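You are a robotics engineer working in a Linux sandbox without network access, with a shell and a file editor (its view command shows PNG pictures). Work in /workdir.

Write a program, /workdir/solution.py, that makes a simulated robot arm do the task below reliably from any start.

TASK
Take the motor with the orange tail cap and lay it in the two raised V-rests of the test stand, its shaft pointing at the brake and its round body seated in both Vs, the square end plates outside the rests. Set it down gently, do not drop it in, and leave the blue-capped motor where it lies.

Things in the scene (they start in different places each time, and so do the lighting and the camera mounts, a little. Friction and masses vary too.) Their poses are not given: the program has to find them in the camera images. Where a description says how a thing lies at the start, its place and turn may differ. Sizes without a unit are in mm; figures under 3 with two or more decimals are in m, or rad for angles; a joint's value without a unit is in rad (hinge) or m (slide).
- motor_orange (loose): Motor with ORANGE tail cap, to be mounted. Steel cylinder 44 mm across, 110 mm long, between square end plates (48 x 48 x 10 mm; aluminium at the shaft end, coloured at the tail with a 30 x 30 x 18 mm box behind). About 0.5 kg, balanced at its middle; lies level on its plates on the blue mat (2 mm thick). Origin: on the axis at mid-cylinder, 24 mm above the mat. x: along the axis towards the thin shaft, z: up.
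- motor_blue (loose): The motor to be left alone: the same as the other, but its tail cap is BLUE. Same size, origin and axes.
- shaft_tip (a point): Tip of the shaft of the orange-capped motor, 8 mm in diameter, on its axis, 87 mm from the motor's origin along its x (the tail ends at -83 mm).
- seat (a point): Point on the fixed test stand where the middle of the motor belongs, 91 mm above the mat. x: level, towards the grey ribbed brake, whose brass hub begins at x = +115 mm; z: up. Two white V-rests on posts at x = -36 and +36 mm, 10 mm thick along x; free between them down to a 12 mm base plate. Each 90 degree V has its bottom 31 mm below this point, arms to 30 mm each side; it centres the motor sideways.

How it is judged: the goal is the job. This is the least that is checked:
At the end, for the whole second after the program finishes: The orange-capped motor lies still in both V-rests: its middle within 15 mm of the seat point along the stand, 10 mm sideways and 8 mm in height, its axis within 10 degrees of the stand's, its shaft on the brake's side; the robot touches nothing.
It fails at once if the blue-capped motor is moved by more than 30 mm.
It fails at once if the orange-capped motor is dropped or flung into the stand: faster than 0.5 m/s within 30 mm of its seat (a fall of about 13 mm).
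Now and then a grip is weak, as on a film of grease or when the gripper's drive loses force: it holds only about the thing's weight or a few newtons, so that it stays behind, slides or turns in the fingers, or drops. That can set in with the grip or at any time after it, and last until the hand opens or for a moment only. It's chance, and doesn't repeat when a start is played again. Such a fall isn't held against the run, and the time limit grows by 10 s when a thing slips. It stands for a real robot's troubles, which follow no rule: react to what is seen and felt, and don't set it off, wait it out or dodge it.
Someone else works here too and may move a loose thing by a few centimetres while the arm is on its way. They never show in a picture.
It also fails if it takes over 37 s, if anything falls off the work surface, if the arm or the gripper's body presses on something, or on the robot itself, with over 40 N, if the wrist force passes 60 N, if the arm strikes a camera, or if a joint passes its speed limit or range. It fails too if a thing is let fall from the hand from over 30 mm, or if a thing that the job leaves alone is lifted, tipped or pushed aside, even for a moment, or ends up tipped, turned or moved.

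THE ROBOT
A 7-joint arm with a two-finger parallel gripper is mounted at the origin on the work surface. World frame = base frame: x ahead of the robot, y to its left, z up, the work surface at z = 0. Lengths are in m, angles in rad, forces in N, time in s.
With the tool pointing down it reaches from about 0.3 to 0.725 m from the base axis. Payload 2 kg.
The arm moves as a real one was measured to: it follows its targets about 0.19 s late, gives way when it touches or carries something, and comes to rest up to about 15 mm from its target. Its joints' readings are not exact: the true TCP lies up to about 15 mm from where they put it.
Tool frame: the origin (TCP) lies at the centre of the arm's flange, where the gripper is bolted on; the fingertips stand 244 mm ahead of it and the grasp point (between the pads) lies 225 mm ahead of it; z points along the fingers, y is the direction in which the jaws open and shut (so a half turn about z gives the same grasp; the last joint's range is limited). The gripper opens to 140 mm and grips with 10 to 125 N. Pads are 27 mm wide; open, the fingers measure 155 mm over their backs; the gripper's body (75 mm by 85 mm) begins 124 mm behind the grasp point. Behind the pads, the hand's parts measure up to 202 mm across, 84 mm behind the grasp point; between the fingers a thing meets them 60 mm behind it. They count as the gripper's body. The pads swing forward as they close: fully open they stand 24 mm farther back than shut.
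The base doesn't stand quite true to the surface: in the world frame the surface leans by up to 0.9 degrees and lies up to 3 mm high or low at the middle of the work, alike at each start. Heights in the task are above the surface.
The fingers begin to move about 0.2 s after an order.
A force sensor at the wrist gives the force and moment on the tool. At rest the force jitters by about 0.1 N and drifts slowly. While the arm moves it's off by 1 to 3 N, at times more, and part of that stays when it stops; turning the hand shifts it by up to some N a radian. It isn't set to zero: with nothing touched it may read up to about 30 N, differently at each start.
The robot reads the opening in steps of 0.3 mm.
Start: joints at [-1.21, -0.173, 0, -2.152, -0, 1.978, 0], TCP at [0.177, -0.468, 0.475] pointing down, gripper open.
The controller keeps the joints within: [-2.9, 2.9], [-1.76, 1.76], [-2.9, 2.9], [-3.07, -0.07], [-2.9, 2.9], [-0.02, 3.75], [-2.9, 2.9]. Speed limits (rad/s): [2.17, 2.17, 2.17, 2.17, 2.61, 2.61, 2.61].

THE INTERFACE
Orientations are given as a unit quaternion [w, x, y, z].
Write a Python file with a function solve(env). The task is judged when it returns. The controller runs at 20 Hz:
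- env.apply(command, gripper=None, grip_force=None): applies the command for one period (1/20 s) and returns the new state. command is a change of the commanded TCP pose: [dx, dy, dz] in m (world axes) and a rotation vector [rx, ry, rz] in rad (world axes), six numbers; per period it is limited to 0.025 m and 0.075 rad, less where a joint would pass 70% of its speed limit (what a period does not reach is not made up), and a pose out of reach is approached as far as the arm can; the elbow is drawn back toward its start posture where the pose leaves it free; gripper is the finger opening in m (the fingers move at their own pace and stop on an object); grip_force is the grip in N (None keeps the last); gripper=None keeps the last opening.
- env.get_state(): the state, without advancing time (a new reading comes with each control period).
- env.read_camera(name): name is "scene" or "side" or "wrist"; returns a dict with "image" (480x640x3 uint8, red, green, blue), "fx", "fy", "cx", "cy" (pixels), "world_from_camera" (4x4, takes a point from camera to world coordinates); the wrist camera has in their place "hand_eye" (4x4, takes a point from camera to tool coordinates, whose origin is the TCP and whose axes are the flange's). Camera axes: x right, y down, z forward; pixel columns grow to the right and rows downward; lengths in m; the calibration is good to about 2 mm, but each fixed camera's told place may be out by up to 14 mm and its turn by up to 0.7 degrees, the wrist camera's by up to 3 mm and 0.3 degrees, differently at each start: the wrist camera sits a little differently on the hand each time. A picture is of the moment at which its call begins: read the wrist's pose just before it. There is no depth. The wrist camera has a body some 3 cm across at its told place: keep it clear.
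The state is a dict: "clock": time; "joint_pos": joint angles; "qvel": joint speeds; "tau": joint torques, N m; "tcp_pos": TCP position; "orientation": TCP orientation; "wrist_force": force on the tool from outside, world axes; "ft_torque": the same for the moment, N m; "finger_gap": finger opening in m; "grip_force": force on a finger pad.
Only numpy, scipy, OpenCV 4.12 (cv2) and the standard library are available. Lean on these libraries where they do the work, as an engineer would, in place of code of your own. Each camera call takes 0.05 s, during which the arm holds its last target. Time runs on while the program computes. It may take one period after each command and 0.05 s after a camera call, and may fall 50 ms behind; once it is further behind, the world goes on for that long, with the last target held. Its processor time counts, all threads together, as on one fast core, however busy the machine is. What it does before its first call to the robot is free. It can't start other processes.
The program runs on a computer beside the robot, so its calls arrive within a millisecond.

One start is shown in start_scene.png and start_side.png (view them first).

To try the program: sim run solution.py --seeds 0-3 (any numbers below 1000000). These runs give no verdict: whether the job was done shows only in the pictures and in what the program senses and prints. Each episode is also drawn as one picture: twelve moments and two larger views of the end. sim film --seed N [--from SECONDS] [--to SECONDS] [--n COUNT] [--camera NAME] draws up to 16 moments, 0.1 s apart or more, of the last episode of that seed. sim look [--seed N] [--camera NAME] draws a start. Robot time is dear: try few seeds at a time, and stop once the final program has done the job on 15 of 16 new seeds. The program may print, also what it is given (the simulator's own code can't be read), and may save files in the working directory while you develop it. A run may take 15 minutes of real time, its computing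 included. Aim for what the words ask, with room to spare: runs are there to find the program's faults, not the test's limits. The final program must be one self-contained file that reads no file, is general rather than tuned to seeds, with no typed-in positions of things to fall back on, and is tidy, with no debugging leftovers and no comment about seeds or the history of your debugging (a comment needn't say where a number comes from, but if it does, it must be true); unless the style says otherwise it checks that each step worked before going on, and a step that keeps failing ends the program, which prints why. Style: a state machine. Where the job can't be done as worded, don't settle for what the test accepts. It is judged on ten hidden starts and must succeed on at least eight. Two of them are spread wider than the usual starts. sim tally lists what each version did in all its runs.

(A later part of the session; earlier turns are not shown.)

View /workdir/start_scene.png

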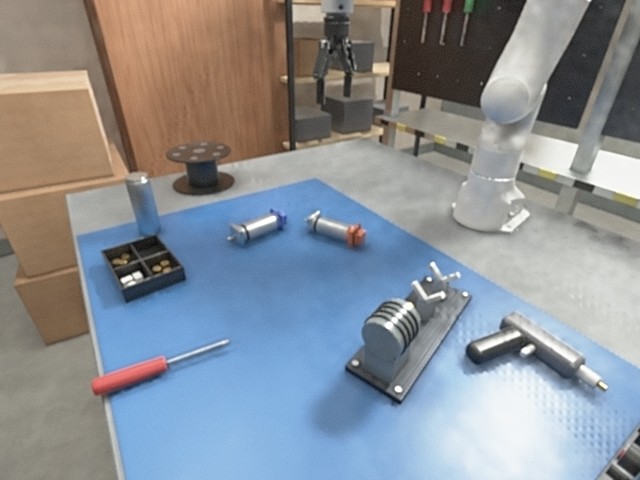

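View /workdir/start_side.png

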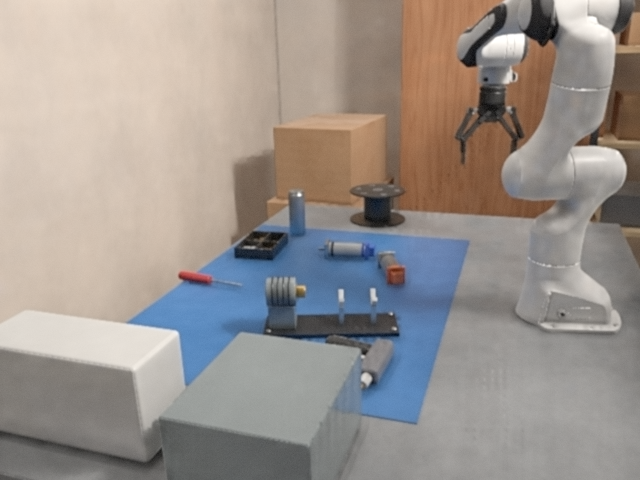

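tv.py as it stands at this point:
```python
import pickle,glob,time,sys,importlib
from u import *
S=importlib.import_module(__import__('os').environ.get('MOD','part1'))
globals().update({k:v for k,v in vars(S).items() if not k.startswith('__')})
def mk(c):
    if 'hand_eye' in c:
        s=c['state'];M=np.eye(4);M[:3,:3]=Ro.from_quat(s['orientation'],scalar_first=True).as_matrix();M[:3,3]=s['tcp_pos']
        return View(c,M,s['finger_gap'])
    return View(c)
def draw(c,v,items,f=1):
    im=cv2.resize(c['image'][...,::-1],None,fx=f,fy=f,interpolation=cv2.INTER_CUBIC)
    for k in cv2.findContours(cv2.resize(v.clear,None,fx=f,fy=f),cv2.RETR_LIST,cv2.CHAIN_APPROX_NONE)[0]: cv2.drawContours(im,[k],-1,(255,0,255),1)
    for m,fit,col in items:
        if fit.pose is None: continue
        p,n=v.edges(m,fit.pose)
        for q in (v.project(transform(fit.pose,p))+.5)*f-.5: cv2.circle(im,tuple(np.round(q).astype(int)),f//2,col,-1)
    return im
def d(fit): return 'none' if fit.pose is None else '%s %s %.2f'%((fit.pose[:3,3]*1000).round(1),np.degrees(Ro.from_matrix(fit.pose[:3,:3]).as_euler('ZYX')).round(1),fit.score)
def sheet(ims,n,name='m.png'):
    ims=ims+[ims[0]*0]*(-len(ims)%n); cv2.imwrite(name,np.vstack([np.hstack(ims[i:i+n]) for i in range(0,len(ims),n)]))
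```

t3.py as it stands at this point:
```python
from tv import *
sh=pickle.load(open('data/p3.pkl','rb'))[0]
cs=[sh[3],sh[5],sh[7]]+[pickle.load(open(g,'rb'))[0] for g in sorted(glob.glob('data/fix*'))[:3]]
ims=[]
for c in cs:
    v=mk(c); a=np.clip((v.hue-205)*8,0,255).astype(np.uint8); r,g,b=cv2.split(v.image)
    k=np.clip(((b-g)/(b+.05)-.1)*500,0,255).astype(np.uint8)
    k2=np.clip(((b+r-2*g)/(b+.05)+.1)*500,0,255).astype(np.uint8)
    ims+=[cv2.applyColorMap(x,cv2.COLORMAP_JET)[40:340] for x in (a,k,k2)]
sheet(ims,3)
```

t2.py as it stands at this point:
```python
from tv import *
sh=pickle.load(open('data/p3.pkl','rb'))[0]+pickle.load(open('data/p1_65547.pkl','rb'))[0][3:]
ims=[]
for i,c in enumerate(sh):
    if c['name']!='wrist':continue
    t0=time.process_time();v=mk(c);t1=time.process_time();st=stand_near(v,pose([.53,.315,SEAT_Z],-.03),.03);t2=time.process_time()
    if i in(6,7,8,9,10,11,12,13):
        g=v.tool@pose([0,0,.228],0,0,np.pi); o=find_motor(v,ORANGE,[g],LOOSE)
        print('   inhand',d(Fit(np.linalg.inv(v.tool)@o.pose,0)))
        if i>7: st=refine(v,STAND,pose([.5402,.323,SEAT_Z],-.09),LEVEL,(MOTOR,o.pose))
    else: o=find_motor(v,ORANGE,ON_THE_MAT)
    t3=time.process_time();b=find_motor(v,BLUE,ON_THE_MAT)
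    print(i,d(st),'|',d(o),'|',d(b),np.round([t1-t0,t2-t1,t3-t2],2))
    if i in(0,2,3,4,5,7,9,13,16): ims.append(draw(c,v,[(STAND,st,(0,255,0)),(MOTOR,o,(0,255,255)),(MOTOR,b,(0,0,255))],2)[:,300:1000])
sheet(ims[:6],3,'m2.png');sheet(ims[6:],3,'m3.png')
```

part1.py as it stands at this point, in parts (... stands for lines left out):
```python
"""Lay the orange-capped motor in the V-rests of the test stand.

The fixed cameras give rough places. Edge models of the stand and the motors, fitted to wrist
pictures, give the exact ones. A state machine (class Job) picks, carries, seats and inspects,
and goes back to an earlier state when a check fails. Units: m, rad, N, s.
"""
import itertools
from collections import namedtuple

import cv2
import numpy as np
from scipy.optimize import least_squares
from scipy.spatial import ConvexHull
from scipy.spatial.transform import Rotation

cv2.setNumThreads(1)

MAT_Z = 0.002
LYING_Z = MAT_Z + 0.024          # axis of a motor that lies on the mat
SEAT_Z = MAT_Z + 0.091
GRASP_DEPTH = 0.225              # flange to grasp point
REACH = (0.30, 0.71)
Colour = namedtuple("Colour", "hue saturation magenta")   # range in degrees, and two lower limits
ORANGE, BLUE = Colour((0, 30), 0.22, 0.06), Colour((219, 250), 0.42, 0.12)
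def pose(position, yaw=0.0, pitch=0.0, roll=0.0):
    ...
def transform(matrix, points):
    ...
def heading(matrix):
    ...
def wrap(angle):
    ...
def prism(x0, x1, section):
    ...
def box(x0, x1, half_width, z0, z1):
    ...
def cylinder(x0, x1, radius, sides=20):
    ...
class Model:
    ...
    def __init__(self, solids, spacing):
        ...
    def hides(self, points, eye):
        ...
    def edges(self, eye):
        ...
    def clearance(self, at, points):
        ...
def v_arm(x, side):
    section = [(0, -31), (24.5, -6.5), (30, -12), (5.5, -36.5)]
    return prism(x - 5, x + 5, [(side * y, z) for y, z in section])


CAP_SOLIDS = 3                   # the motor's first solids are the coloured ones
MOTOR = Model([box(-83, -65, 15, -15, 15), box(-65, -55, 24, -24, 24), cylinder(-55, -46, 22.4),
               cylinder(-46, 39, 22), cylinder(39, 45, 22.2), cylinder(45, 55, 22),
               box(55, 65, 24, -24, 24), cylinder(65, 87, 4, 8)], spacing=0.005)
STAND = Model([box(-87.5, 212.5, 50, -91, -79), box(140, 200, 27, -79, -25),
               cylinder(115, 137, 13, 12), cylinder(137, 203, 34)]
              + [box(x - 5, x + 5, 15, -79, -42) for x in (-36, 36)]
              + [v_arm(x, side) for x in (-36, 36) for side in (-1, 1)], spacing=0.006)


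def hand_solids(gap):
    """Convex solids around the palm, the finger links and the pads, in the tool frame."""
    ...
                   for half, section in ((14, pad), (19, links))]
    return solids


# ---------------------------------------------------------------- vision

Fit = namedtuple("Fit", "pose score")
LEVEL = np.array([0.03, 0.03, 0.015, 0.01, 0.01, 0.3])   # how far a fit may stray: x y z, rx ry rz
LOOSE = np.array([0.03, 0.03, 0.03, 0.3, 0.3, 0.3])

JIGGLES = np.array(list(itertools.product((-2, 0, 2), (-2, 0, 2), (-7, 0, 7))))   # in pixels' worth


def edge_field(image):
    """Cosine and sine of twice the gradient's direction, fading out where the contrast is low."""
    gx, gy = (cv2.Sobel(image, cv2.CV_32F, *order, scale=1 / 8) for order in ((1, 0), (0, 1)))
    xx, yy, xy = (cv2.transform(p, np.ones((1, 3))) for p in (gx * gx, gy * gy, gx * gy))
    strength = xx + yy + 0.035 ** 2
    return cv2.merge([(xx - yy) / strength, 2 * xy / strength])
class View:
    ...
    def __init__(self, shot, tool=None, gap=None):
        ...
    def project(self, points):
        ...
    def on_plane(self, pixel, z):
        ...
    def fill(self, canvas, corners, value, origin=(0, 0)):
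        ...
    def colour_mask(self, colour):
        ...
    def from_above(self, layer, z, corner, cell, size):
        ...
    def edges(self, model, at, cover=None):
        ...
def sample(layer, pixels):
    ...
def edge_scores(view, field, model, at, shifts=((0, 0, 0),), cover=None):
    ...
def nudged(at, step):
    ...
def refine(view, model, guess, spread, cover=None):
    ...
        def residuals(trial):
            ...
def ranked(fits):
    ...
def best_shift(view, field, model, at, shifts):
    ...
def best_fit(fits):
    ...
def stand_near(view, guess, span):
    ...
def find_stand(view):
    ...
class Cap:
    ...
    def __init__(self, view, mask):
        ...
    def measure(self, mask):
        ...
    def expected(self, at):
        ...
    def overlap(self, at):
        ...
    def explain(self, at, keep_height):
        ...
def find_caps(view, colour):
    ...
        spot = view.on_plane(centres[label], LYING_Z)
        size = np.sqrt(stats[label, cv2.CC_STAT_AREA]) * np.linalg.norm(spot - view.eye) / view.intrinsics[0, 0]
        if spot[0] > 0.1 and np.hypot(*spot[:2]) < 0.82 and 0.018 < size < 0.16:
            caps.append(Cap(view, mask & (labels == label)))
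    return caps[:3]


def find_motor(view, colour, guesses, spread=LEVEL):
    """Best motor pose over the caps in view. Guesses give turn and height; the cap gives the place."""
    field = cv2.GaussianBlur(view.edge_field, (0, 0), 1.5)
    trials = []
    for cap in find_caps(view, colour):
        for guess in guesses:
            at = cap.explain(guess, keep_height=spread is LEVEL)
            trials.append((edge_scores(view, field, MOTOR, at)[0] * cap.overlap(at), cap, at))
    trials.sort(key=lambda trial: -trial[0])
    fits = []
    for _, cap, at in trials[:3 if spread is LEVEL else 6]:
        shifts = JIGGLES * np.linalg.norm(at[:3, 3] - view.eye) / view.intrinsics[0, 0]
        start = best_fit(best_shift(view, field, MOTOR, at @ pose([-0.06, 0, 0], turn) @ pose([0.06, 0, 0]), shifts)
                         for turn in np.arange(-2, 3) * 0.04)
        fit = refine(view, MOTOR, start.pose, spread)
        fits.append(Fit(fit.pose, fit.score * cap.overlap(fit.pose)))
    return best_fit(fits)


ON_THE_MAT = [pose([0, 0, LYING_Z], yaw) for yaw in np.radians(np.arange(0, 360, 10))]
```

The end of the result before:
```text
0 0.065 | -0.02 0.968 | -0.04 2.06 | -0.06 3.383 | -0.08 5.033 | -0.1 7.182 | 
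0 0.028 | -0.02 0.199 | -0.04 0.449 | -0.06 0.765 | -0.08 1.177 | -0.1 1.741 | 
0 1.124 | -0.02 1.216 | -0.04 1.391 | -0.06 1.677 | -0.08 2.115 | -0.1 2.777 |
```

```bash
cd /workdir; cat > t5.py <<'E'
from tv import *
sh=pickle.load(open('data/p3.pkl','rb'))[0]+pickle.load(open('data/p1_65547.pkl','rb'))[0][3:]
V=[mk(sh[i]) for i in (0,1,2,8,18,19)]
P=[stand_near(v,pose([.53,.315,SEAT_Z],-.03),.03).pose for v in V]
for g in np.array(sorted(glob.glob('data/fix*')))[[0,3,5,9,13,14,15,16]]:
    v=mk(pickle.load(open(g,'rb'))[0]);V.append(v);P.append(find_stand(v).pose)
names='x0 x1 hw bx0 bx1 bw hubr br0 br1 brr postw tip th'.split()
p0=np.array([-87.5,212.5,50,140,200,27,13,137,203,34,15,24.5,5.5])
def solids(p):
    x0,x1,hw,bx0,bx1,bw,hubr,br0,br1,brr,pw,tip,th=p
    arm=lambda x,s:prism(x-5,x+5,[(s*y,z) for y,z in [(0,-31),(tip,-31+tip),(tip+th,-31+tip-th),(th,-31-th)]])
    return [box(x0,x1,hw,-91,-79),box(bx0,bx1,bw,-79,-25),cylinder(115,br0,hubr,12),cylinder(br0,br1,brr)]+[box(x-5,x+5,pw,-79,-42) for x in (-36,36)]+[arm(x,s) for x in(-36,36) for s in(-1,1)]
p=p0.copy()
for it in range(4):
    so=solids(p);M=Model(so,.006);C=np.vstack(so)
    dC=np.array([np.vstack(solids(p+np.eye(len(p))[k]))-C for k in range(len(p))])
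    # each sample lies between two corners of one solid
    pairs=[];o=0
    for s in so: pairs+=[(o+i,o+j) for i in range(len(s)) for j in range(i)];o+=len(s)
    pairs=np.array(pairs);A,B=C[pairs[:,0]],C[pairs[:,1]]
    obs=[]
    for v,at in zip(V,P):
        pts,n=v.edges(M,at); t=np.clip(((pts[:,None]-A)*(B-A)).sum(2)/((B-A)**2).sum(1),0,1)
        k=np.linalg.norm(A+t[...,None]*(B-A)-pts[:,None],axis=2).argmin(1);t=t[np.arange(len(k)),k][:,None]
        D=dC[:,pairs[k,0]]*(1-t)+dC[:,pairs[k,1]]*t
        px=v.project(transform(at,pts));off=np.arange(-3,3.1,.125)
        pr=cv2.remap(v.image,(px[:,None]+off[:,None]*n[:,None]).astype(np.float32),None,cv2.INTER_CUBIC)
        c=np.linalg.norm(pr[:,8:]-pr[:,:-8],axis=2);b=c.argmax(1);w=np.sqrt(np.minimum(c.max(1),.15)/.15)*(b>0)*(b<c.shape[1]-1)
        obs.append((pts,n,D,(px*n).sum(1)+off[4:-4][b],w))
    def res(x):
        r=[x[:len(p)]*.3]
        for i,(v,at,(pts,n,D,tg,w)) in enumerate(zip(V,P,obs)):
            st=x[len(p)+6*i:][:6]; r+=[w*((v.project(transform(nudged(at,st),pts+np.tensordot(x[:len(p)],D,1)))*n).sum(1)-tg),st*[0,0,0,50,50,0]]
        return np.concatenate(r)
    x=least_squares(res,np.zeros(len(p)+6*len(V)),loss='cauchy',f_scale=.5,x_scale='jac',max_nfev=20).x
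    p=p+x[:len(p)];P=[nudged(at,x[len(p)+6*i:][:6]) for i,at in enumerate(P)]
    print(dict(zip(names,p.round(1).tolist())));print([d(Fit(a,0)) for a in P[:6]])
c=sh[13];v=mk(c);st=refine(v,M,P[2],LEVEL);o=find_motor(v,ORANGE,[st.pose],LOOSE);o2=find_motor(v,ORANGE,[st.pose]);print(d(st),d(o),d(o2))
cv2.imwrite('m.png',np.hstack([draw(c,v,[(MOTOR,o,(0,255,255))],4)[450:1650,1000:1500],draw(c,v,[(M,st,(0,255,0))],4)[450:1650,1000:1500],draw(sh[2],V[2],[(M,Fit(P[2],0),(0,255,0))],4)[450:1650,1000:1500],draw(sh[0],V[0],[(M,Fit(P[0],0),(0,255,0))],4)[50:1250,1000:1500]]))
E
OPENBLAS_NUM_THREADS=1 python3 t5.py
```

View /workdir/m.png

```text
{'x0': -88.0, 'x1': 209.9, 'hw': 49.2, 'bx0': 138.1, 'bx1': 198.3, 'bw': 24.9, 'hubr': 13.2, 'br0': 136.3, 'br1': 200.8, 'brr': 32.5, 'postw': 13.1, 'tip': 24.4, 'th': 5.8}
['[539.4 323.   94.4] [-5.3 -1.   0.4] 0.00', '[538.9 321.3  89.6] [-5.3 -1.3  0.6] 0.00', '[537.8 323.  100.3] [-5.  -0.9  0.3] 0.00', '[537.7 322.6  91.3] [-4.9 -0.9  0.8] 0.00', '[539.4 318.5  96.1] [-5.1 -0.7  0.6] 0.00', '[537.6 320.7  95.1] [-5.  -0.6  0.4] 0.00']
{'x0': -88.3, 'x1': 208.9, 'hw': 48.9, 'bx0': 137.4, 'bx1': 197.4, 'bw': 24.5, 'hubr': 13.3, 'br0': 135.9, 'br1': 200.2, 'brr': 31.8, 'postw': 12.8, 'tip': 24.4, 'th': 5.9}
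['[539.3 323.   93.9] [-5.3 -1.1  0.8] 0.00', '[539.  321.1  90.8] [-5.2 -1.6  0.3] 0.00', '[537.7 323.   99.9] [-5.2 -1.2  0.7] 0.00', '[537.5 322.3  92.9] [-4.9 -1.4  0.5] 0.00', '[538.8 317.9  97.9] [-5.2 -1.2  0.6] 0.00', '[537.  319.6  97.2] [-5.  -1.1  0.5] 0.00']
{'x0': -88.5, 'x1': 208.7, 'hw': 48.8, 'bx0': 137.3, 'bx1': 197.2, 'bw': 24.4, 'hubr': 13.2, 'br0': 135.8, 'br1': 200.1, 'brr': 31.6, 'postw': 12.8, 'tip': 24.4, 'th': 5.8}
['[539.2 322.9  93.9] [-5.3 -1.3  0.9] 0.00', '[538.9 321.   91. ] [-5.3 -1.8  0.3] 0.00', '[537.6 323.   99.5] [-5.2 -1.4  0.8] 0.00', '[537.4 322.4  92.9] [-4.9 -1.6  0.4] 0.00', '[538.8 317.8  97.9] [-5.3 -1.3  0.7] 0.00', '[537.  319.5  97.3] [-5.1 -1.2  0.6] 0.00']
{'x0': -88.6, 'x1': 208.6, 'hw': 48.8, 'bx0': 137.3, 'bx1': 197.2, 'bw': 24.5, 'hubr': 13.2, 'br0': 135.9, 'br1': 200.1, 'brr': 31.6, 'postw': 12.8, 'tip': 24.3, 'th': 5.8}
['[539.2 322.9  93.8] [-5.3 -1.3  0.9] 0.00', '[538.9 321.   91. ] [-5.2 -1.8  0.2] 0.00', '[537.6 323.   99.8] [-5.2 -1.4  0.8] 0.00', '[537.4 322.3  92.7] [-4.9 -1.6  0.5] 0.00', '[538.7 317.7  98.5] [-5.2 -1.3  0.6] 0.00', '[536.9 319.3  97.8] [-5.1 -1.3  0.6] 0.00']
[537.1 323.2  99.2] [-5.1 -1.4  0.7] 0.50 [547.2 322.7 114. ] [-5.3 -2.3  2.8] 0.42 [547.5 322.6  95.5] [-5.3 -1.4  0.6] 0.60
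```

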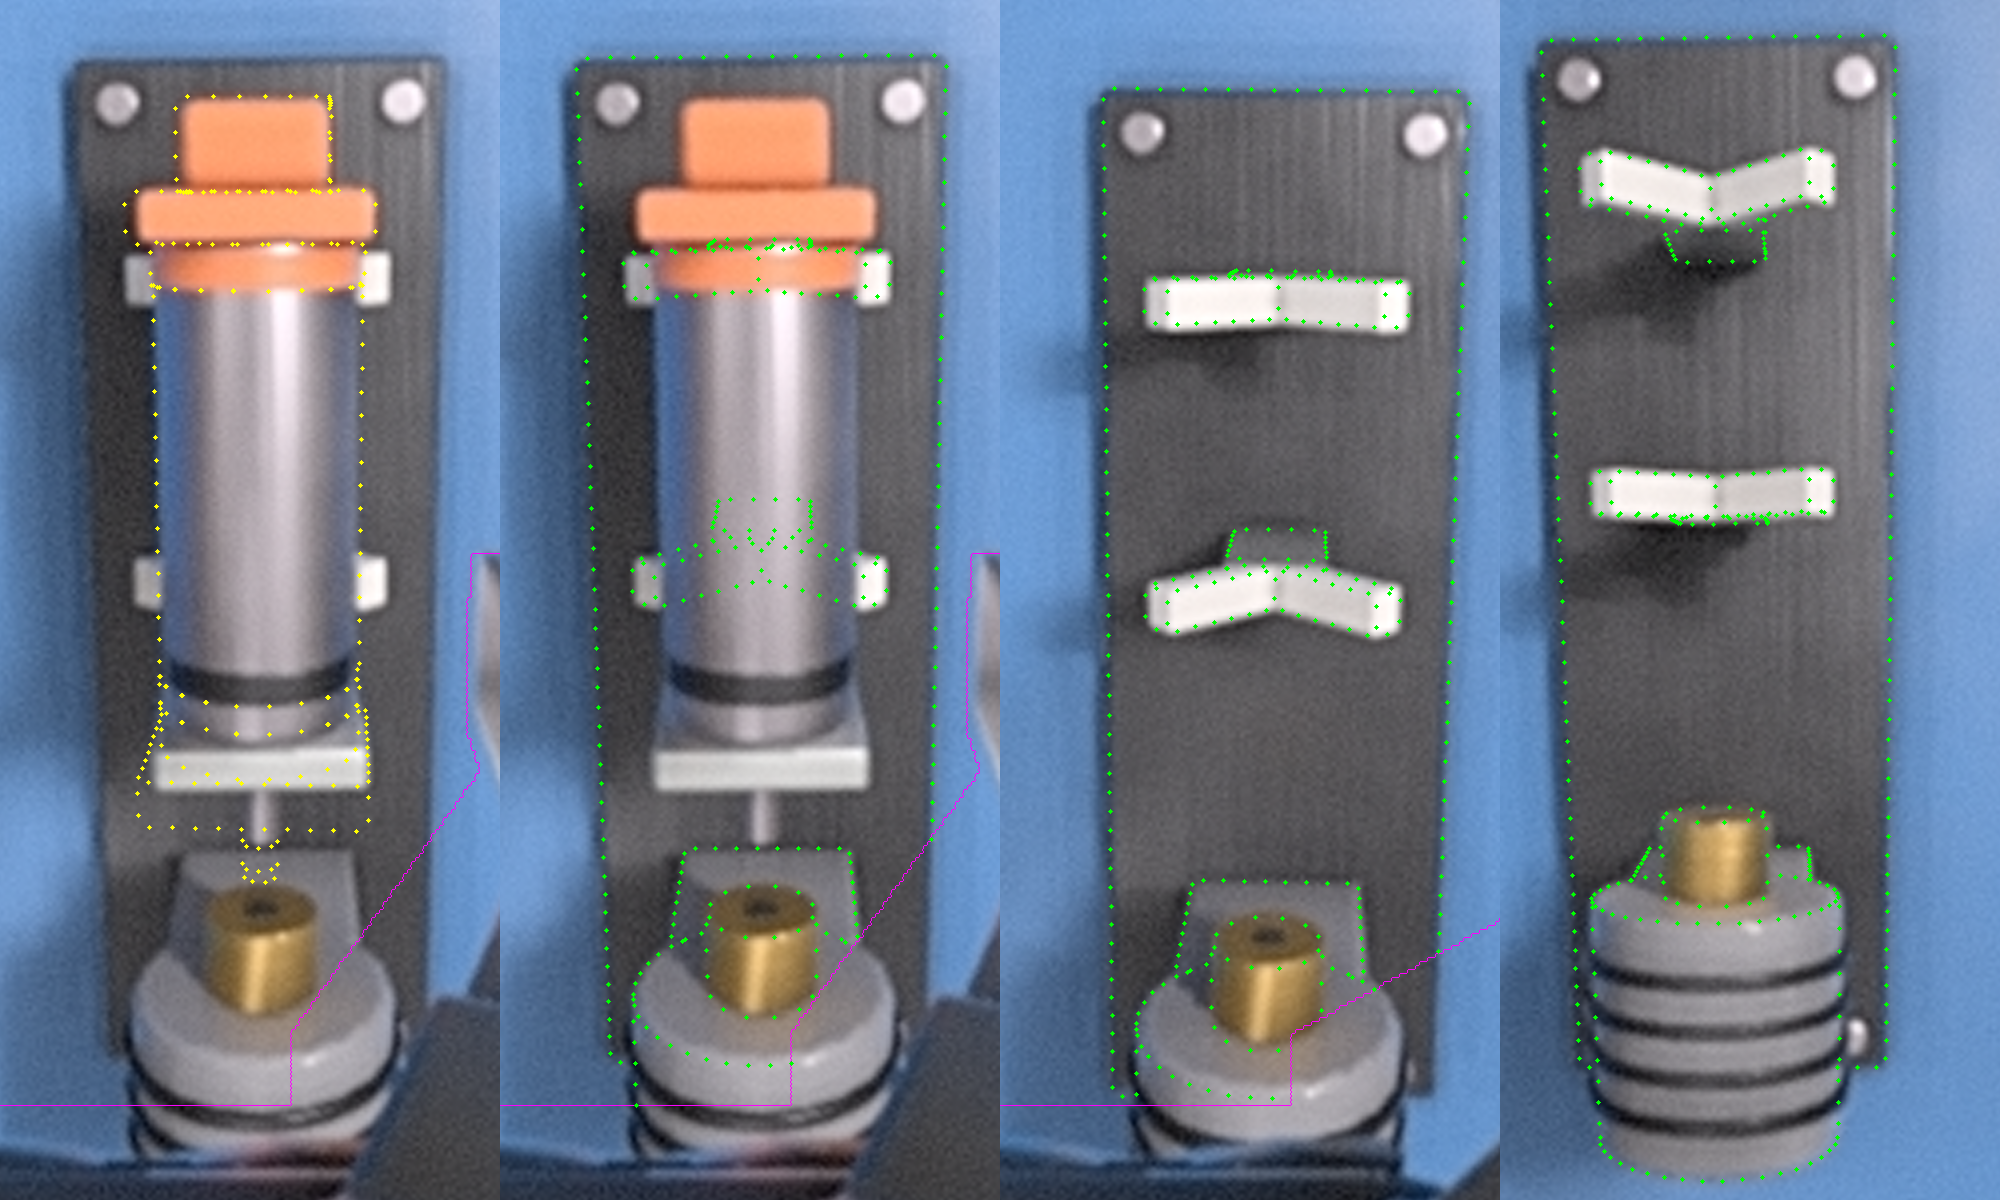

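```bash
cd /workdir; python3 - <<'E'
s=open('part1.py').read()
s=s.replace('''box(-87.5, 212.5, 50, -91, -79), box(140, 200, 27, -79, -25),
               cylinder(115, 137, 13, 12), cylinder(137, 203, 34)]''','''box(-88.5, 209.5, 49.3, -91, -79), box(137.5, 197.5, 25, -79, -25),
               cylinder(115, 136, 13, 12), cylinder(136, 200, 32)]''').replace("x + 5, 15, -79","x + 5, 13, -79")
s=s.replace("0.015, 0.01, 0.01, 0.3]","0.015, 0.02, 0.02, 0.3]")
s=s.replace("\nJIGGLES = np.array(list(itertools.product((-2, 0, 2), (-2, 0, 2), (-7, 0, 7))))   # in pixels' worth\n","\n").replace("0.3, 0.3])\n\n\n\n","0.3, 0.3])\n\n\n")
a=s.index("def find_motor")
s=s[:a]+'''def motor_near(view, field, guess, spread):
    """Try small turns about the cap and shifts across and along the line of sight, then fit."""
    level = spread is LEVEL
    pivot = np.array([-0.06, 0, 0])
    sight = transform(guess, pivot) - view.eye
    pixel = np.linalg.norm(sight) / view.intrinsics[0, 0]
    depths = np.arange(-1, 2) * 0.02 if level else np.arange(-4, 5) * 0.02
    shifts = np.array([view.camera[:3, :2] @ across * pixel + depth * sight
                       for across in itertools.product((-2, 0, 2), repeat=2) for depth in depths])
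    turns = itertools.product(np.arange(-2, 3) * (0.04 if level else 0.055), (0,) if level else (-0.1, 0, 0.1))
    starts = []
    for turn, tilt in turns:
        yaw = heading(guess)[0]
        about = pose(transform(guess, pivot), yaw)
        starts.append(best_shift(view, field, MOTOR, about @ pose([0, 0, 0], turn, tilt) @ np.linalg.inv(about) @ guess, shifts))
    return refine(view, MOTOR, best_fit(starts).pose, spread)


def find_motor(view, colour, guesses, spread=LEVEL):
    """Best motor pose over the caps in view. Guesses give turn and height; the cap gives the place."""
    field = cv2.GaussianBlur(view.edge_field, (0, 0), 1.5)
    caps = find_caps(view, colour)
    trials = []
    for cap in caps if spread is LEVEL else caps[:1]:
        for guess in guesses:
            at = cap.explain(guess, keep_height=spread is LEVEL)
            trials.append((cap.overlap(at) * edge_scores(view, field, MOTOR, at)[0], cap, at))
    trials.sort(key=lambda trial: -trial[0])
    fits = []
    for _, cap, at in trials[:3 if spread is LEVEL else 6]:
        fit = motor_near(view, field, at, spread)
        fits.append(Fit(fit.pose, fit.score * cap.overlap(fit.pose)))
    return best_fit(fits)


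ON_THE_MAT = [pose([0, 0, LYING_Z], yaw) for yaw in np.radians(range(0, 360, 10))]
FALLEN = [pose([0, 0, 0.06], yaw, pitch, roll) for yaw in np.radians(range(0, 360, 15))
          for pitch in (-0.6, -0.3, 0, 0.3, 0.6) for roll in (0, np.pi / 4)]
'''
s=s.replace('''    starts = []
    for turn, tilt in turns:
        yaw = heading(guess)[0]
        about = pose(transform(guess, pivot), yaw)
        starts.append(best_shift(view, field, MOTOR, about @ pose([0, 0, 0], turn, tilt) @ np.linalg.inv(about) @ guess, shifts))
''','''    about = pose(transform(guess, pivot), heading(guess)[0])
    arm = np.linalg.inv(about) @ guess
    starts = [best_shift(view, field, MOTOR, about @ pose([0, 0, 0], *turn) @ arm, shifts) for turn in turns]
''')
s=s.replace("from collections import namedtuple","from collections import Counter, namedtuple")
s=s.replace("from scipy.optimize","from scipy.ndimage import convolve1d\nfrom scipy.optimize")
open('part1.py','w').write(s)
E
cat > part2.py <<'E'


# ---------------------------------------------------------------- motion

PERIOD = 0.05
LAG = 4                          # periods by which the arm follows its target
HAND_IN_TOOL = pose([0, 0, GRASP_DEPTH], roll=np.pi)
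TOOL_IN_HAND = np.linalg.inv(HAND_IN_TOOL)
TURN_SPEED = 1.35
FREE_TWIST = 2.8                 # past this the last joint runs out and the elbow must swing, slowly


def raised(at, height):
    return pose([0, 0, height]) @ at


def level_above(at, z):
    """A level pose over the given one, with the same heading, drawn into the arm's reach."""
    radius = np.hypot(*at[:2, 3])
    return pose([*(at[:2, 3] * np.clip(radius, *REACH) / radius), z], heading(at)[0])


class Arm:
    """Moves the hand frame: at the grasp point, z up, and so the frame of a well-held motor."""

    def __init__(self, env):
        self.env = env
        self.state = env.get_state()
        self.opening, self.grip = 0.14, 60.0

    @property
    def tool(self):
        matrix = pose(self.state["tcp_pos"])
        matrix[:3, :3] = Rotation.from_quat(self.state["orientation"], scalar_first=True).as_matrix()
        return matrix

    @property
    def hand(self):
        return self.tool @ HAND_IN_TOOL

    @property
    def gap(self):
        return self.state["finger_gap"]

    def step(self, command=(0,) * 6):
        self.state = self.env.apply(np.array(command, float), gripper=self.opening, grip_force=self.grip)

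    def wait(self, seconds):
        for _ in range(round(seconds / PERIOD)):
            self.step()

    def look(self, camera="wrist"):
        self.state = self.env.get_state()
        shot = self.env.read_camera(camera)
        return View(shot, self.tool, self.gap) if camera == "wrist" else View(shot)

    def set_fingers(self, opening):
        """Order an opening and wait until the fingers have stopped."""
        self.opening = opening
        self.wait(0.3)
        for _ in range(30):
            before = self.gap
            self.wait(0.1)
            if abs(self.gap - before) < 0.0007:
                break

    def upward_force(self):
        """A function that tells how much the upward force on the hand has grown since now."""
        readings = []
        for _ in range(3):
            self.step()
            readings.append(self.state["wrist_force"][2])
        return lambda: self.state["wrist_force"][2] - np.mean(readings)

    def plan(self, waypoints, speed):
        """Hand poses, one per period, on a smoothed path from here through the waypoints."""
        nodes = np.array([[*at[:3, 3], *Rotation.from_matrix(at[:3, :3]).as_euler("ZYX")]
                          for at in (self.hand, *waypoints)])
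        azimuth = np.arctan2(nodes[:, 1], nodes[:, 0])
        twist = wrap(azimuth - nodes[:, 3])      # about the last joint's angle
        twist[0] += 2 * np.pi * round((self.state["joint_pos"][6] - twist[0]) / (2 * np.pi))
        for i in range(1, len(twist)):
            nearest = twist[i - 1] + wrap(twist[i] - twist[i - 1])
            twist[i] = nearest if abs(nearest) < np.pi + 0.2 else twist[i]
        nodes[:, 3] = azimuth - twist
        path = np.vstack([np.linspace(a, b, 30) for a, b in zip(nodes, nodes[1:])])
        change = np.diff(path, axis=0)
        overturn = np.maximum(abs(np.arctan2(path[:, 1], path[:, 0]) - path[:, 3]), FREE_TWIST)
        times = np.r_[0, np.cumsum(np.max([
            np.linalg.norm(change[:, :3], axis=1) / speed, abs(change[:, 3]) / TURN_SPEED,
            np.linalg.norm(change[:, 4:], axis=1) / 0.6, np.diff(overturn) / 0.3], axis=0) + 1e-6)]
        window = np.hanning(13 if times[-1] > 0.7 else 9)
        margin = (len(window) // 2 - 1) * PERIOD
        ticks = np.arange(-margin, times[-1] + margin + PERIOD, PERIOD)
        path = np.array([np.interp(ticks, times, column) for column in path.T]).T
        path = convolve1d(path, window / window.sum(), axis=0, mode="nearest")
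        return [pose(row[:3], *row[3:]) for row in path]

    def move(self, *waypoints, speed=0.45, tolerance=0.02, stop=lambda: False, steer=lambda: True):
        """Follow a path and come to rest. Returns False if stop() cut it short.

        While the hand moves slowly and steer() allows, sag and friction are steered out.
        """
        path = self.plan(waypoints, speed)
        last = len(path) - 1
        for tick in range(1, last + 30):
            before, now, due, due_next = (path[np.clip(tick - back, 0, last)] for back in (1, 0, LAG + 1, LAG))
            hand = self.hand
            error = due[:3, 3] - hand[:3, 3]
            turn = Rotation.from_matrix(due[:3, :3] @ hand[:3, :3].T).as_rotvec()
            still = np.linalg.norm(self.state["qvel"]) < 0.07
            if tick > last + LAG and still and np.linalg.norm(error) < tolerance and np.linalg.norm(turn) < 0.05:
                break
            command = np.r_[(now @ TOOL_IN_HAND - before @ TOOL_IN_HAND)[:3, 3],
                            Rotation.from_matrix(now[:3, :3] @ before[:3, :3].T).as_rotvec()]
            travel = due_next[:3, 3] - due[:3, 3]
            if steer() and np.linalg.norm(travel) < 0.15 * PERIOD and np.allclose(due[:3, :3], due_next[:3, :3], atol=0.01):
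                error -= travel * (error @ travel) / (travel @ travel + 1e-8)
                turn *= max(0, 1 - 0.012 / (np.linalg.norm(turn) + 1e-9))
                command += 0.11 * np.r_[error + np.cross(turn, GRASP_DEPTH * hand[:3, 2]), turn]
            self.step(command)
            if stop():
                return False
        return True


# ---------------------------------------------------------------- planning

TRAVEL_Z = 0.18                  # the fingertips or a held motor clear the brake at this height
MOTOR_WIDTH = 0.044


def finger_points(opening):
    """Points of the space that the open fingers sweep on their way down, in the hand frame."""
    inner = opening / 2
    pads = itertools.product((-0.014, -0.007, 0, 0.007, 0.014), (inner, inner + 0.009), np.arange(-0.016, 0.1, 0.008))
    links = itertools.product((-0.019, 0, 0.019), inner + np.arange(5) * 0.011, np.arange(0.045, 0.12, 0.01))
    points = np.array([*pads, *links])
    return np.vstack([points, points * (1, -1, 1)])


def plan_grasp(motor, obstacles):
    """Hand pose and opening, at the motor's middle if the fingers have room there, and that room."""
    yaw, pitch = heading(motor)
    options = []
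    for opening in (0.076, 0.068, 0.060, 0.054):
        fingers = finger_points(opening)
        for offset in (0, -0.004, 0.004, -0.008, 0.008, -0.016, 0.016, -0.024, 0.024, -0.032, 0.032):
            hand = pose(transform(motor, np.array([offset, 0, 0])), yaw, np.clip(pitch, -0.5, 0.5))
            room = min(model.clearance(at, transform(hand, fingers)) for model, at in obstacles)
            merit = min(room, 0.012) + 0.5 * (opening - MOTOR_WIDTH) / 2 - 0.2 * abs(offset)
            options.append((merit - (room < 0.004) * 0.02, hand, opening, room))
            if room > 0.012:
                break
    return max(options, key=lambda option: option[0])[1:]


def plan_route(start, goal, keep_off):
    """Via point of a short way between two places that passes over few of the keep_off points."""
    vias = np.array([radius * np.array([np.cos(angle), np.sin(angle)]) for radius in np.arange(0.33, 0.66, 0.03)
                     for angle in np.arange(-1, 1, 0.06)] + [(start + goal) / 2])
    cost = 0
    for end in (start, goal):
        leg = np.linspace(end, vias, 12)
        distance = np.linalg.norm(leg[:, :, None] - keep_off, axis=3).min(2)
        cost = cost + np.linalg.norm(vias - end, axis=1) * (1 + 8 * np.clip(1 - distance / 0.15, 0, 1).mean(0))
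    return vias[cost.argmin()]


# ---------------------------------------------------------------- the job

GOOD_STAND, GOOD_MOTOR, ROUGH_MOTOR = 0.38, 0.28, 0.05     # least scores of fits that are believed
SEARCH_POSES = [pose([0.55 * np.cos(angle), 0.55 * np.sin(angle), 0.26], angle) for angle in (-0.45, 0.0, 0.45)]
MAX_VISITS = 6


class GiveUp(Exception):
    """The job can't go on; the message says why."""


class Job:
    """Each state is a method that does one step, checks it and returns the next state."""

    def __init__(self, env):
        self.arm = Arm(env)
        self.stand = self.motor = self.blue = None   # world poses, as last seen
        self.held = None                             # the motor's pose in the hand frame
        self.held_gap = None
        self.free_spot = None                        # where the motor first lay
        self.trouble = "none"

    def run(self):
        visits = Counter()
        state = self.survey
        while state:
            visits[state.__name__] += 1
            if visits[state.__name__] > MAX_VISITS:
                raise GiveUp(f"step '{state.__name__}' keeps coming back; last trouble: {self.trouble}")
            state = state()

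    def retry(self, trouble, state):
        self.trouble = trouble
        print(f"{self.arm.state['clock']:.1f} s: {trouble}; going on with '{state.__name__}'")
        return state

    # ---- sensing

    def see_motor(self, view):
        """Update the pose of the loose orange motor from a wrist view. False if it isn't made out."""
        fit = find_motor(view, ORANGE, ON_THE_MAT)
        if fit.pose is None:
            return False
        if fit.score < GOOD_MOTOR or STAND.clearance(self.stand, transform(fit.pose, MOTOR.points)) < 0.01:
            known = [] if self.motor is None else [self.motor]
            for guesses, enough in ((known + [self.stand], 0.45), (FALLEN, 0)):
                other = find_motor(view, ORANGE, guesses, LOOSE)
                fit = other if other.score > fit.score + 0.03 else fit
                if fit.score > enough:
                    break
        if fit.score >= GOOD_MOTOR:
            self.motor = fit.pose
        return fit.score >= GOOD_MOTOR

    def see_blue(self, view, least=0.15):
        fit = find_motor(view, BLUE, ON_THE_MAT)
        if fit.score > least:
            self.blue = fit.pose

    def see_held(self):
        """Update the motor's pose in the hand. False if the fingers don't hold it."""
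        view = self.arm.look()
        hand = self.arm.hand
        fit = find_motor(view, ORANGE, [hand @ self.held], LOOSE)
        if fit.score < 0.45:
            turned = [hand @ pose([0, 0, 0], 0, pitch) @ self.held for pitch in np.arange(-1.2, 1.3, 0.15)]
            fit = best_fit([fit, find_motor(view, ORANGE, turned, LOOSE)])
        if fit.score < GOOD_MOTOR:
            return False
        self.motor, self.held = fit.pose, np.linalg.inv(hand) @ fit.pose
        return not self.dropped()

    def dropped(self):
        return self.arm.gap < self.held_gap - 0.006

    def obstacles(self):
        return [(STAND, self.stand)] + ([] if self.blue is None else [(MOTOR, self.blue)])

    def off_seat(self):
        """The motor's offset from the seat in the stand's frame, and the angle between their axes."""
        relative = np.linalg.inv(self.stand) @ self.motor
        return relative[:3, 3], np.arccos(np.clip(relative[0, 0], -1, 1))

    def hand_for(self, target):
        """The hand pose that lays the held motor level along the target's x axis."""
        yaw, pitch = heading(self.held)
        hand = pose([0, 0, 0], heading(target)[0] - yaw, np.clip(-pitch, -0.6, 0.6))
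        hand[:3, 3] = target[:3, 3] - hand[:3, :3] @ self.held[:3, 3]
        return hand

    def fits_between_rests(self):
        """Whether the pads, as they now hold the motor, can go down between the rests."""
        return abs(np.linalg.inv(self.held)[0, 3]) < 0.012 and abs(heading(self.held)[1]) < 0.35

    def touch_down(self, target, speed):
        """Lower the motor onto the target until the support carries its weight."""
        push = self.arm.upward_force()
        self.arm.move(raised(self.hand_for(target), -0.028), speed=speed, tolerance=1,
                      stop=lambda: push() > 5.5 or self.dropped(), steer=lambda: push() < 2.5)
        self.arm.wait(0.15)

    # ---- states

    def survey(self):
        """Rough places of the stand and the motors, from the fixed cameras."""
        views = [self.arm.look(camera) for camera in ("scene", "side")]
        for view in views:
            fit = find_stand(view)
            if fit.score > GOOD_STAND:
                self.stand = fit.pose
                break
        fit = best_fit(find_motor(view, ORANGE, ON_THE_MAT) for view in views)
        self.motor = fit.pose if fit.score > ROUGH_MOTOR else None
        self.see_blue(views[0], ROUGH_MOTOR)
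        if self.stand is None:
            return self.retry("the fixed cameras don't show the stand", self.search_stand)
        return self.measure_stand

    def search_stand(self):
        for place in SEARCH_POSES[1:] + SEARCH_POSES[:1]:
            self.arm.move(place)
            fit = find_stand(self.arm.look())
            if fit.score > GOOD_STAND:
                self.stand = fit.pose
                return self.measure_stand
        raise GiveUp("the test stand is nowhere to be seen")

    def measure_stand(self):
        self.arm.move(level_above(self.stand @ pose([0.03, 0, 0]), 0.2))
        fit = stand_near(self.arm.look(), pose([*self.stand[:2, 3], SEAT_Z], heading(self.stand)[0]), 0.045)
        if fit.score < GOOD_STAND:
            return self.retry("the stand is not where it seemed", self.search_stand)
        self.stand = fit.pose
        return self.search_motor if self.motor is None else self.measure_motor

    def search_motor(self):
        """Look for the motor with open fingers: from here, with the scene camera, then over the table."""
        self.arm.opening = 0.14
        self.arm.move(raised(self.arm.hand, 0.23 - self.arm.hand[2, 3]), speed=0.25)
        if self.see_motor(self.arm.look()):
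            return self.measure_motor
        fit = find_motor(self.arm.look("scene"), ORANGE, ON_THE_MAT)
        if fit.score > ROUGH_MOTOR:
            self.arm.move(level_above(fit.pose, 0.23))
            if self.see_motor(self.arm.look()):
                return self.measure_motor
        for place in sorted(SEARCH_POSES, key=lambda at: np.linalg.norm(at[:3, 3] - self.arm.hand[:3, 3])):
            self.arm.move(place)
            if self.see_motor(self.arm.look()):
                return self.measure_motor
        raise GiveUp("the orange-capped motor is nowhere to be seen")

    def measure_motor(self):
        self.arm.opening = 0.14
        self.arm.move(level_above(self.motor, TRAVEL_Z))
        view = self.arm.look()
        if not self.see_motor(view):
            return self.retry("the motor is not where it seemed", self.search_motor)
        self.see_blue(view)
        if self.free_spot is None:
            self.free_spot = self.motor
        offset, angle = self.off_seat()
        if (abs(offset) < (0.011, 0.006, 0.014)).all() and angle < 0.09:
            print(f"{self.arm.state['clock']:.1f} s: the motor is seated, {1000 * offset[0]:+.0f} mm along the stand")
            return None
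        return self.approach

    def approach(self):
        """Bring the fingertips just over the motor and see that it is still there."""
        grasp, self.arm.opening, _ = plan_grasp(self.motor, self.obstacles())
        hover = grasp @ pose([0, 0, 0.065])
        way = [hover]
        if np.linalg.norm((hover - self.arm.hand)[:2, 3]) > 0.02 or hover[:3, 0] @ self.arm.hand[:3, 0] < 0.98:
            way.insert(0, raised(hover, max(self.arm.hand[2, 3] - hover[2, 3], 0)))
        self.arm.move(*way, speed=0.25, tolerance=0.003)
        if not self.see_motor(self.arm.look()):
            return self.retry("lost sight of the motor", self.search_motor)
        shift = np.linalg.inv(grasp) @ plan_grasp(self.motor, self.obstacles())[0]
        if np.linalg.norm(shift[:2, 3]) > 0.01 or abs(heading(shift)[0]) > 0.1:
            return self.retry("the motor has moved", self.approach)
        return self.descend

    def descend(self):
        grasp, self.arm.opening, room = plan_grasp(self.motor, self.obstacles())
        if room < -0.003:
            raise GiveUp("there is no room for the fingers beside the motor")
        push = self.arm.upward_force()
        arrived = self.arm.move(grasp @ pose([0, 0, 0.05]), grasp, speed=0.09, tolerance=0.002, stop=lambda: push() > 7)
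        if arrived and self.see_motor(self.arm.look()):
            self.held = np.linalg.inv(self.arm.hand) @ self.motor
            shift = np.linalg.inv(grasp) @ plan_grasp(self.motor, self.obstacles())[0]
            if abs(shift[0, 3]) < 0.008 and abs(self.held[1, 3]) < 0.008 and abs(heading(self.held)[0]) < 0.15:
                return self.close
        self.arm.move(grasp @ pose([0, 0, 0.07]), speed=0.15)
        self.see_motor(self.arm.look())
        return self.retry("the fingers are not around the motor as planned", self.approach)

    def close(self):
        self.arm.set_fingers(0.0)
        self.held_gap = self.arm.gap
        if abs(self.held_gap - MOTOR_WIDTH) > 0.008 or not self.see_held():
            return self.retry("the fingers did not close on the motor's body", self.let_go)
        return self.test_lift

    def test_lift(self):
        """Lift a little, and see whether the motor keeps its place in the fingers."""
        start, before = self.arm.hand, self.held
        self.arm.move(raised(start, 0.03), speed=0.08, stop=self.dropped)
        if not self.see_held():
            return self.retry("the motor stayed behind", self.let_go)
        if np.linalg.norm((self.held - before)[:3, 3]) > 0.006:
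            self.touch_down(start @ before, 0.05)
            return self.retry("the motor slides in the fingers", self.let_go)
        return self.carry if self.fits_between_rests() else self.put_down

    def carry_to(self, target):
        """Carry the motor to just over the target, keeping off the blue motor and the brake."""
        hand, hover = self.arm.hand, raised(self.hand_for(target), 0.038)
        start, goal = (raised(at, TRAVEL_Z - at[2, 3]) for at in (hand, hover))
        keep_off = [transform(self.stand, np.array([0.2, 0, 0]))]
        if self.blue is not None:
            keep_off += [transform(self.blue, np.array([x, 0, 0])) for x in (-0.06, 0, 0.06)]
        way = [start, goal, hover]
        if np.linalg.norm((goal - start)[:2, 3]) > 0.1:
            via = plan_route(start[:2, 3], goal[:2, 3], np.array(keep_off)[:, :2])
            twists = [wrap(np.arctan2(at[1, 3], at[0, 3]) - heading(at)[0]) for at in (start, goal)]
            twists[0] += 2 * np.pi * round((self.arm.state["joint_pos"][6] - twists[0]) / (2 * np.pi))
            legs = [np.linalg.norm(via - at[:2, 3]) for at in (goal, start)]
            way.insert(1, pose([*via, TRAVEL_Z], np.arctan2(via[1], via[0]) - np.average(twists, weights=legs)))
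        return self.arm.move(*way, speed=0.3, tolerance=0.003, stop=self.dropped)

    def carry(self):
        if not self.carry_to(self.stand):
            return self.retry("the motor fell on the way", self.let_go)
        return self.seat

    def seat(self):
        """Line the held motor up over the rests and lower it in."""
        if not self.see_held():
            return self.retry("the motor is not seen in the hand", self.let_go if self.dropped() else self.put_down)
        if not self.fits_between_rests():
            return self.retry("the motor has shifted in the fingers", self.put_down)
        if np.linalg.norm(self.off_seat()[0][:2]) > 0.003 or self.off_seat()[1] > 0.06:
            self.arm.move(raised(self.hand_for(self.stand), 0.033), speed=0.1, tolerance=0.002, stop=self.dropped)
        self.touch_down(self.stand, 0.03)
        if self.dropped():
            return self.retry("the motor slid out over the rests", self.let_go)
        if not self.see_held() or self.off_seat()[0][2] > 0.013:
            self.arm.move(raised(self.arm.hand, 0.035), speed=0.1, stop=self.dropped)
            return self.retry("the motor did not go down into the Vs", self.seat)
        self.release()
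        return self.measure_motor

    def put_down(self):
        """Lay a badly held motor back on the mat, to grasp it anew."""
        if self.carry_to(self.free_spot):
            self.see_held()
            self.touch_down(self.free_spot, 0.04)
        return self.let_go

    def let_go(self):
        self.release()
        return self.search_motor

    def release(self):
        """Open the fingers no wider than their neighbours allow, and draw them out upward."""
        self.arm.set_fingers(plan_grasp(self.arm.hand, self.obstacles())[1])
        hand = self.arm.hand
        if hand[2, 3] < TRAVEL_Z - 0.03:
            clear = hand @ pose([0, 0, 0.06])
            self.arm.move(clear, raised(clear, max(TRAVEL_Z - clear[2, 3], 0)), speed=0.2)


def solve(env):
    try:
        Job(env).run()
    except GiveUp as reason:
        print(f"Giving up: {reason}.")
E
cat > dbg.py <<'E'

# ---- debug wrapper
import pickle, time
_solve=solve
def _d(p): return 'none' if p is None else '%s %s'%((p[:3,3]*1000).round(1),np.degrees(Rotation.from_matrix(p[:3,:3]).as_euler('ZYX')).round(1))
def solve(env):
    np.set_printoptions(precision=3,suppress=True,linewidth=200)
    shots=[];log=[]
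    class E:
        def get_state(s): return env.get_state()
        def apply(s,c,**k):
            st=env.apply(c,**k); log.append((c,st)); return st
        def read_camera(s,n):
            st=env.get_state(); c=dict(env.read_camera(n)); c['state']=st; c['name']=n; shots.append(c); return c
    g=globals()
    def wrapf(n):
        f=g[n]
        def w(*a,**k):
            t=time.process_time(); r=f(*a,**k)
            if n!='find_motor' or a[1] is ORANGE: print('      #%d'%(len(shots)-1),n,(len(a[2]),len(a)>3) if n=='find_motor' else '',_d(r.pose),'%.2f (%.2fs)'%(r.score,time.process_time()-t))
            return r
        g[n]=w
    for n in ('find_motor','find_stand'): wrapf(n)
    def wraps(n):
        f=getattr(Job,n)
        def w(self):
            r=f(self); a=self.arm
            extra=''
            if n in('descend','close','test_lift','seat'): extra='held '+_d(self.held)
            if n=='measure_stand': extra='stand '+_d(self.stand)
            if n in('seat','measure_motor'): extra+=' rel '+_d(np.linalg.inv(self.stand)@self.motor)
            if n=='measure_motor': extra+=' blue '+_d(self.blue)
            if n=='approach': extra='grasp %s'%(plan_grasp(self.motor,self.obstacles())[1:],)
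            print('%.1f %s gap %.1f q7 %.2f %s'%(a.state['clock'],n,a.gap*1000,a.state['joint_pos'][6],extra)); return r
        w.__name__=n; setattr(Job,n,w)
    for n in 'survey search_stand measure_stand search_motor measure_motor approach descend close test_lift carry seat put_down let_go'.split(): wraps(n)
    try: _solve(E())
    finally:
        key='%.4f_%.4f'%tuple(shots[0]['world_from_camera'][:2,3]); print('key',key)
        pickle.dump((shots,log),open(f'data/run_{key}.pkl','wb'))
E
cat part1.py part2.py > solution.py; cat solution.py dbg.py > debug.py; sim run debug.py --seeds 0-2
```

```text
seed 0: ran (24.58 s, 1.23 s of it while the program computed)
  peaks (forces smoothed over 0.04 s; joint_speed as a share of its limit): {'wrist_N': 7.46, 'joint_speed': 0.65}
  printed:
          #1 find_stand  [611.5 311.5 102.5] [-14.1   0.3   0.6] 0.66 (0.49s)
          #1 find_motor (36, False) [ 554.7 -252.2   34.6] [ 3.9 -0.1 -0.1] 0.15 (0.12s)
          #1 find_motor (36, False) [ 546.7 -226.6   14.1] [ 4.6  0.4 -0. ] 0.17 (0.14s)
    0.1 survey gap 140.0 q7 0.00 
    4.8 measure_stand gap 140.0 q7 0.79 stand [630.6 310.4 101.5] [-14.2  -1.    0. ]
          #3 find_motor (36, False) [ 565.1 -281.1   25.6] [ 4.3 -0.2 -0.1] 0.46 (0.12s)
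    7.4 measure_motor gap 140.0 q7 -0.48  rel [  80.1 -589.5  -77. ] [18.5  0.8  0.2] blue [579.1 -24.2  17.3] [-42.8  -0.1   0. ]
          #4 find_motor (36, False) [ 563.8 -278.3   24.8] [ 4.1  0.1 -0.1] 0.58 (0.11s)
    9.5 approach gap 76.2 q7 -0.56 grasp (0.076, np.float64(0.1027742094652741))
          #5 find_motor (36, False) [ 564.  -276.3   25.3] [ 4.2 -0.2 -0.1] 0.59 (0.15s)
    11.8 descend gap 76.2 q7 -0.56 held [ 1.2  1.4 -0.9] [-0.1  0.1 -0.7]
          #6 find_motor (1, True) [ 565.  -277.2   25.6] [ 4.2 -1.4  0.5] 0.61 (0.06s)
    12.4 close gap 41.1 q7 -0.56 held [0.2 1.4 0.4] [-0.3 -1.   0. ]
          #7 find_motor (1, True) [ 571.8 -280.4   37.2] [ 4.3 -2.8  0.3] 0.61 (0.05s)
    13.4 test_lift gap 41.1 q7 -0.56 held [0.3 1.5 0.1] [-0.3 -1.6  0.2]
    18.7 carry gap 41.1 q7 0.75 
          #8 find_motor (1, True) [629.7 309.7 137.2] [-14.2   0.1  -2.8] 0.63 (0.06s)
          #9 find_motor (1, True) [630.7 311.4  99.5] [-14.7   0.5  -2.5] 0.64 (0.07s)
    22.5 seat gap 75.8 q7 0.72 held [-0.1  0.9  0.5] [-0.  -1.3 -2. ] rel [-0.2  1.  -2. ] [-0.5  1.5 -2.5]
          #10 find_motor (36, False) [632.2 301.1  46.1] [-20.9  -0.2   0.1] 0.17 (0.12s)
          #10 find_motor (2, True) [631.5 309.7  97.9] [-14.2  -0.4  -1.2] 0.65 (0.09s)
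    23.1 s: the motor is seated, +1 mm along the stand
    23.1 measure_motor gap 140.0 q7 0.72  rel [ 0.9 -0.4 -3.7] [ 0.   0.6 -1.2] blue [585.4 -26.5  19.6] [-41.1   0.    0.1]
    key 0.8618_0.5060
seed 1: ran (25.07 s, 1.32 s of it while the program computed)
  peaks (forces smoothed over 0.04 s; joint_speed as a share of its limit): {'wrist_N': 8.13, 'joint_speed': 0.55}
  printed:
          #1 find_stand  [581.3 271.5  85.5] [18.2 -0.3 -0.1] 0.55 (0.45s)
          #1 find_motor (36, False) [ 512.6 -203.6   16.3] [-90.7  -0.6  -0.1] 0.32 (0.14s)
          #1 find_motor (36, False) [ 505.2 -246.8    9.2] [-91.3   0.3   0. ] 0.22 (0.15s)
    0.1 survey gap 140.0 q7 -0.00 
    4.7 measure_stand gap 140.0 q7 0.20 stand [590.3 266.1 100.3] [18.3 -0.7 -0.5]
          #3 find_motor (36, False) [ 505.  -223.7   23.9] [-91.   -0.5  -0. ] 0.47 (0.12s)
    8.0 measure_motor gap 140.0 q7 1.19  rel [-235.9 -437.6  -76.9] [-109.3   -0.3   -0.9] blue [523.4 -72.6  21.2] [16.6 -0.  -0.3]
          #4 find_motor (36, False) [ 505.3 -220.4   25. ] [-90.6  -0.5   0. ] 0.50 (0.14s)
    10.1 approach gap 76.2 q7 1.18 grasp (0.076, np.float64(0.06983265651894974))
          #5 find_motor (36, False) [ 504.9 -218.5   25.1] [-90.7  -0.9  -0. ] 0.55 (0.13s)
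    12.4 descend gap 76.2 q7 1.16 held [-1.2  0.3 -1.6] [-0.3 -0.5 -0.3]
          #6 find_motor (1, True) [ 505.6 -219.    24.8] [-90.9  -1.9   2.5] 0.54 (0.08s)
    12.9 close gap 41.1 q7 1.16 held [-1.6 -1.6 -0.9] [-0.4 -1.5  2. ]
          #7 find_motor (1, True) [ 510.5 -220.6   35.5] [-91.   -2.2   4. ] 0.54 (0.06s)
    13.9 test_lift gap 41.1 q7 1.16 held [-1.7 -1.5 -0.9] [-0.5 -1.7  2.9]
    19.1 carry gap 41.1 q7 0.13 
          #8 find_motor (1, True) [590.2 263.3 138.5] [18.5  1.   0.3] 0.51 (0.06s)
          #9 find_motor (1, True) [590.4 268.   98.1] [18.8  0.  -1.4] 0.60 (0.06s)
    22.9 seat gap 75.8 q7 0.11 held [-1.6 -1.9 -0.5] [-0.1 -1.4 -1. ] rel [ 0.7  1.8 -2.3] [ 0.5  0.8 -1. ]
          #10 find_motor (36, False) [591.3 273.7  43.2] [24.2  0.1 -0.1] 0.20 (0.12s)
          #10 find_motor (2, True) [591.2 267.1  96.9] [18.   0.4 -0.7] 0.58 (0.10s)
    23.5 s: the motor is seated, +1 mm along the stand
    23.5 measure_motor gap 140.0 q7 0.11  rel [ 1.1  0.7 -3.5] [-0.3  1.1 -0.2] blue [523.4 -72.6  21.2] [16.6 -0.  -0.3]
    key 0.8681_0.4873
seed 2: ran (24.02 s, 1.47 s of it while the program computed)
  peaks (forces smoothed over 0.04 s; joint_speed as a share of its limit): {'wrist_N': 6.38, 'joint_speed': 0.5}; upsets: ['motor_orange was moved 19 mm at 5.8 s']
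  printed:
          #1 find_stand  [561.1 221.4  84.8] [-11.3  -0.    0.3] 0.63 (0.50s)
          #1 find_motor (36, False) [ 587.7 -203.5    5.7] [-54.    0.2   0. ] 0.27 (0.13s)
          #1 find_motor (36, False) [ 615.  -198.1   16.5] [-54.3   0.3   0. ] 0.39 (0.13s)
    0.1 survey gap 140.0 q7 0.00 
    4.6 measure_stand gap 140.0 q7 0.63 stand [578.6 208.5  98.2] [-11.7  -0.7   0.2]
          #3 find_motor (36, False) [ 619.6 -229.6   23.6] [-53.8  -0.3  -0.2] 0.49 (0.17s)
    6.9 measure_motor gap 140.0 q7 0.61  rel [ 128.  -420.9  -75.1] [-42.2   0.1  -0.9] blue [551.9   7.   11.2] [-8.2 -0.2 -0. ]
          #4 find_motor (36, False) [ 618.2 -227.    24.5] [-53.6   0.2  -0.1] 0.53 (0.17s)
    9.0 approach gap 76.2 q7 0.59 grasp (0.076, np.float64(0.12710680107837435))
          #5 find_motor (36, False) [ 617.9 -225.5   24.9] [-53.3  -0.6  -0.1] 0.54 (0.11s)
    11.3 descend gap 76.2 q7 0.57 held [-0.4  1.  -0.7] [ 0.2 -0.8 -0.3]
          #6 find_motor (1, True) [ 619.6 -225.8   25.3] [-53.5  -0.9   0.4] 0.58 (0.05s)
    11.9 close gap 41.1 q7 0.57 held [-1.1  0.8  0.5] [ 0.1 -1.   0.1]
          #7 find_motor (1, True) [ 627.5 -228.5   39.5] [-53.3  -1.7   0.7] 0.58 (0.05s)
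    12.8 test_lift gap 41.1 q7 0.57 held [-1.2  0.7  0.5] [ 0.3 -0.9 -0.3]
    17.8 carry gap 41.1 q7 0.57 
          #8 find_motor (1, True) [580.2 207.5 133.8] [-11.4   0.   -0.1] 0.55 (0.07s)
          #9 find_motor (1, True) [579.5 208.5  95.8] [-11.8   0.5  -0.3] 0.61 (0.06s)
    21.7 seat gap 75.8 q7 0.57 held [-1.   0.7  0.5] [ 0.  -0.3  0.3] rel [ 0.9  0.1 -2.4] [-0.1  1.2 -0.5]
          #10 find_motor (36, False) [581.4 198.2  44.4] [-15.7  -0.3   0.1] 0.17 (0.27s)
          #10 find_motor (2, True) [581.4 207.3  95. ] [-11.8  -0.9  -0.6] 0.65 (0.14s)
    22.3 s: the motor is seated, +3 mm along the stand
    22.3 measure_motor gap 140.0 q7 0.57  rel [ 3.  -0.6 -3.3] [-0.1 -0.2 -0.7] blue [569.7 -14.5  18.5] [-5.8 -0.3 -0.1]
    key 0.8786_0.5188
seed 0 drawn, picture: /workdir/pics/film_31_0.png
seed 1 drawn, picture: /workdir/pics/film_31_1.png
seed 2 drawn, picture: /workdir/pics/film_31_2.png
3 run
```

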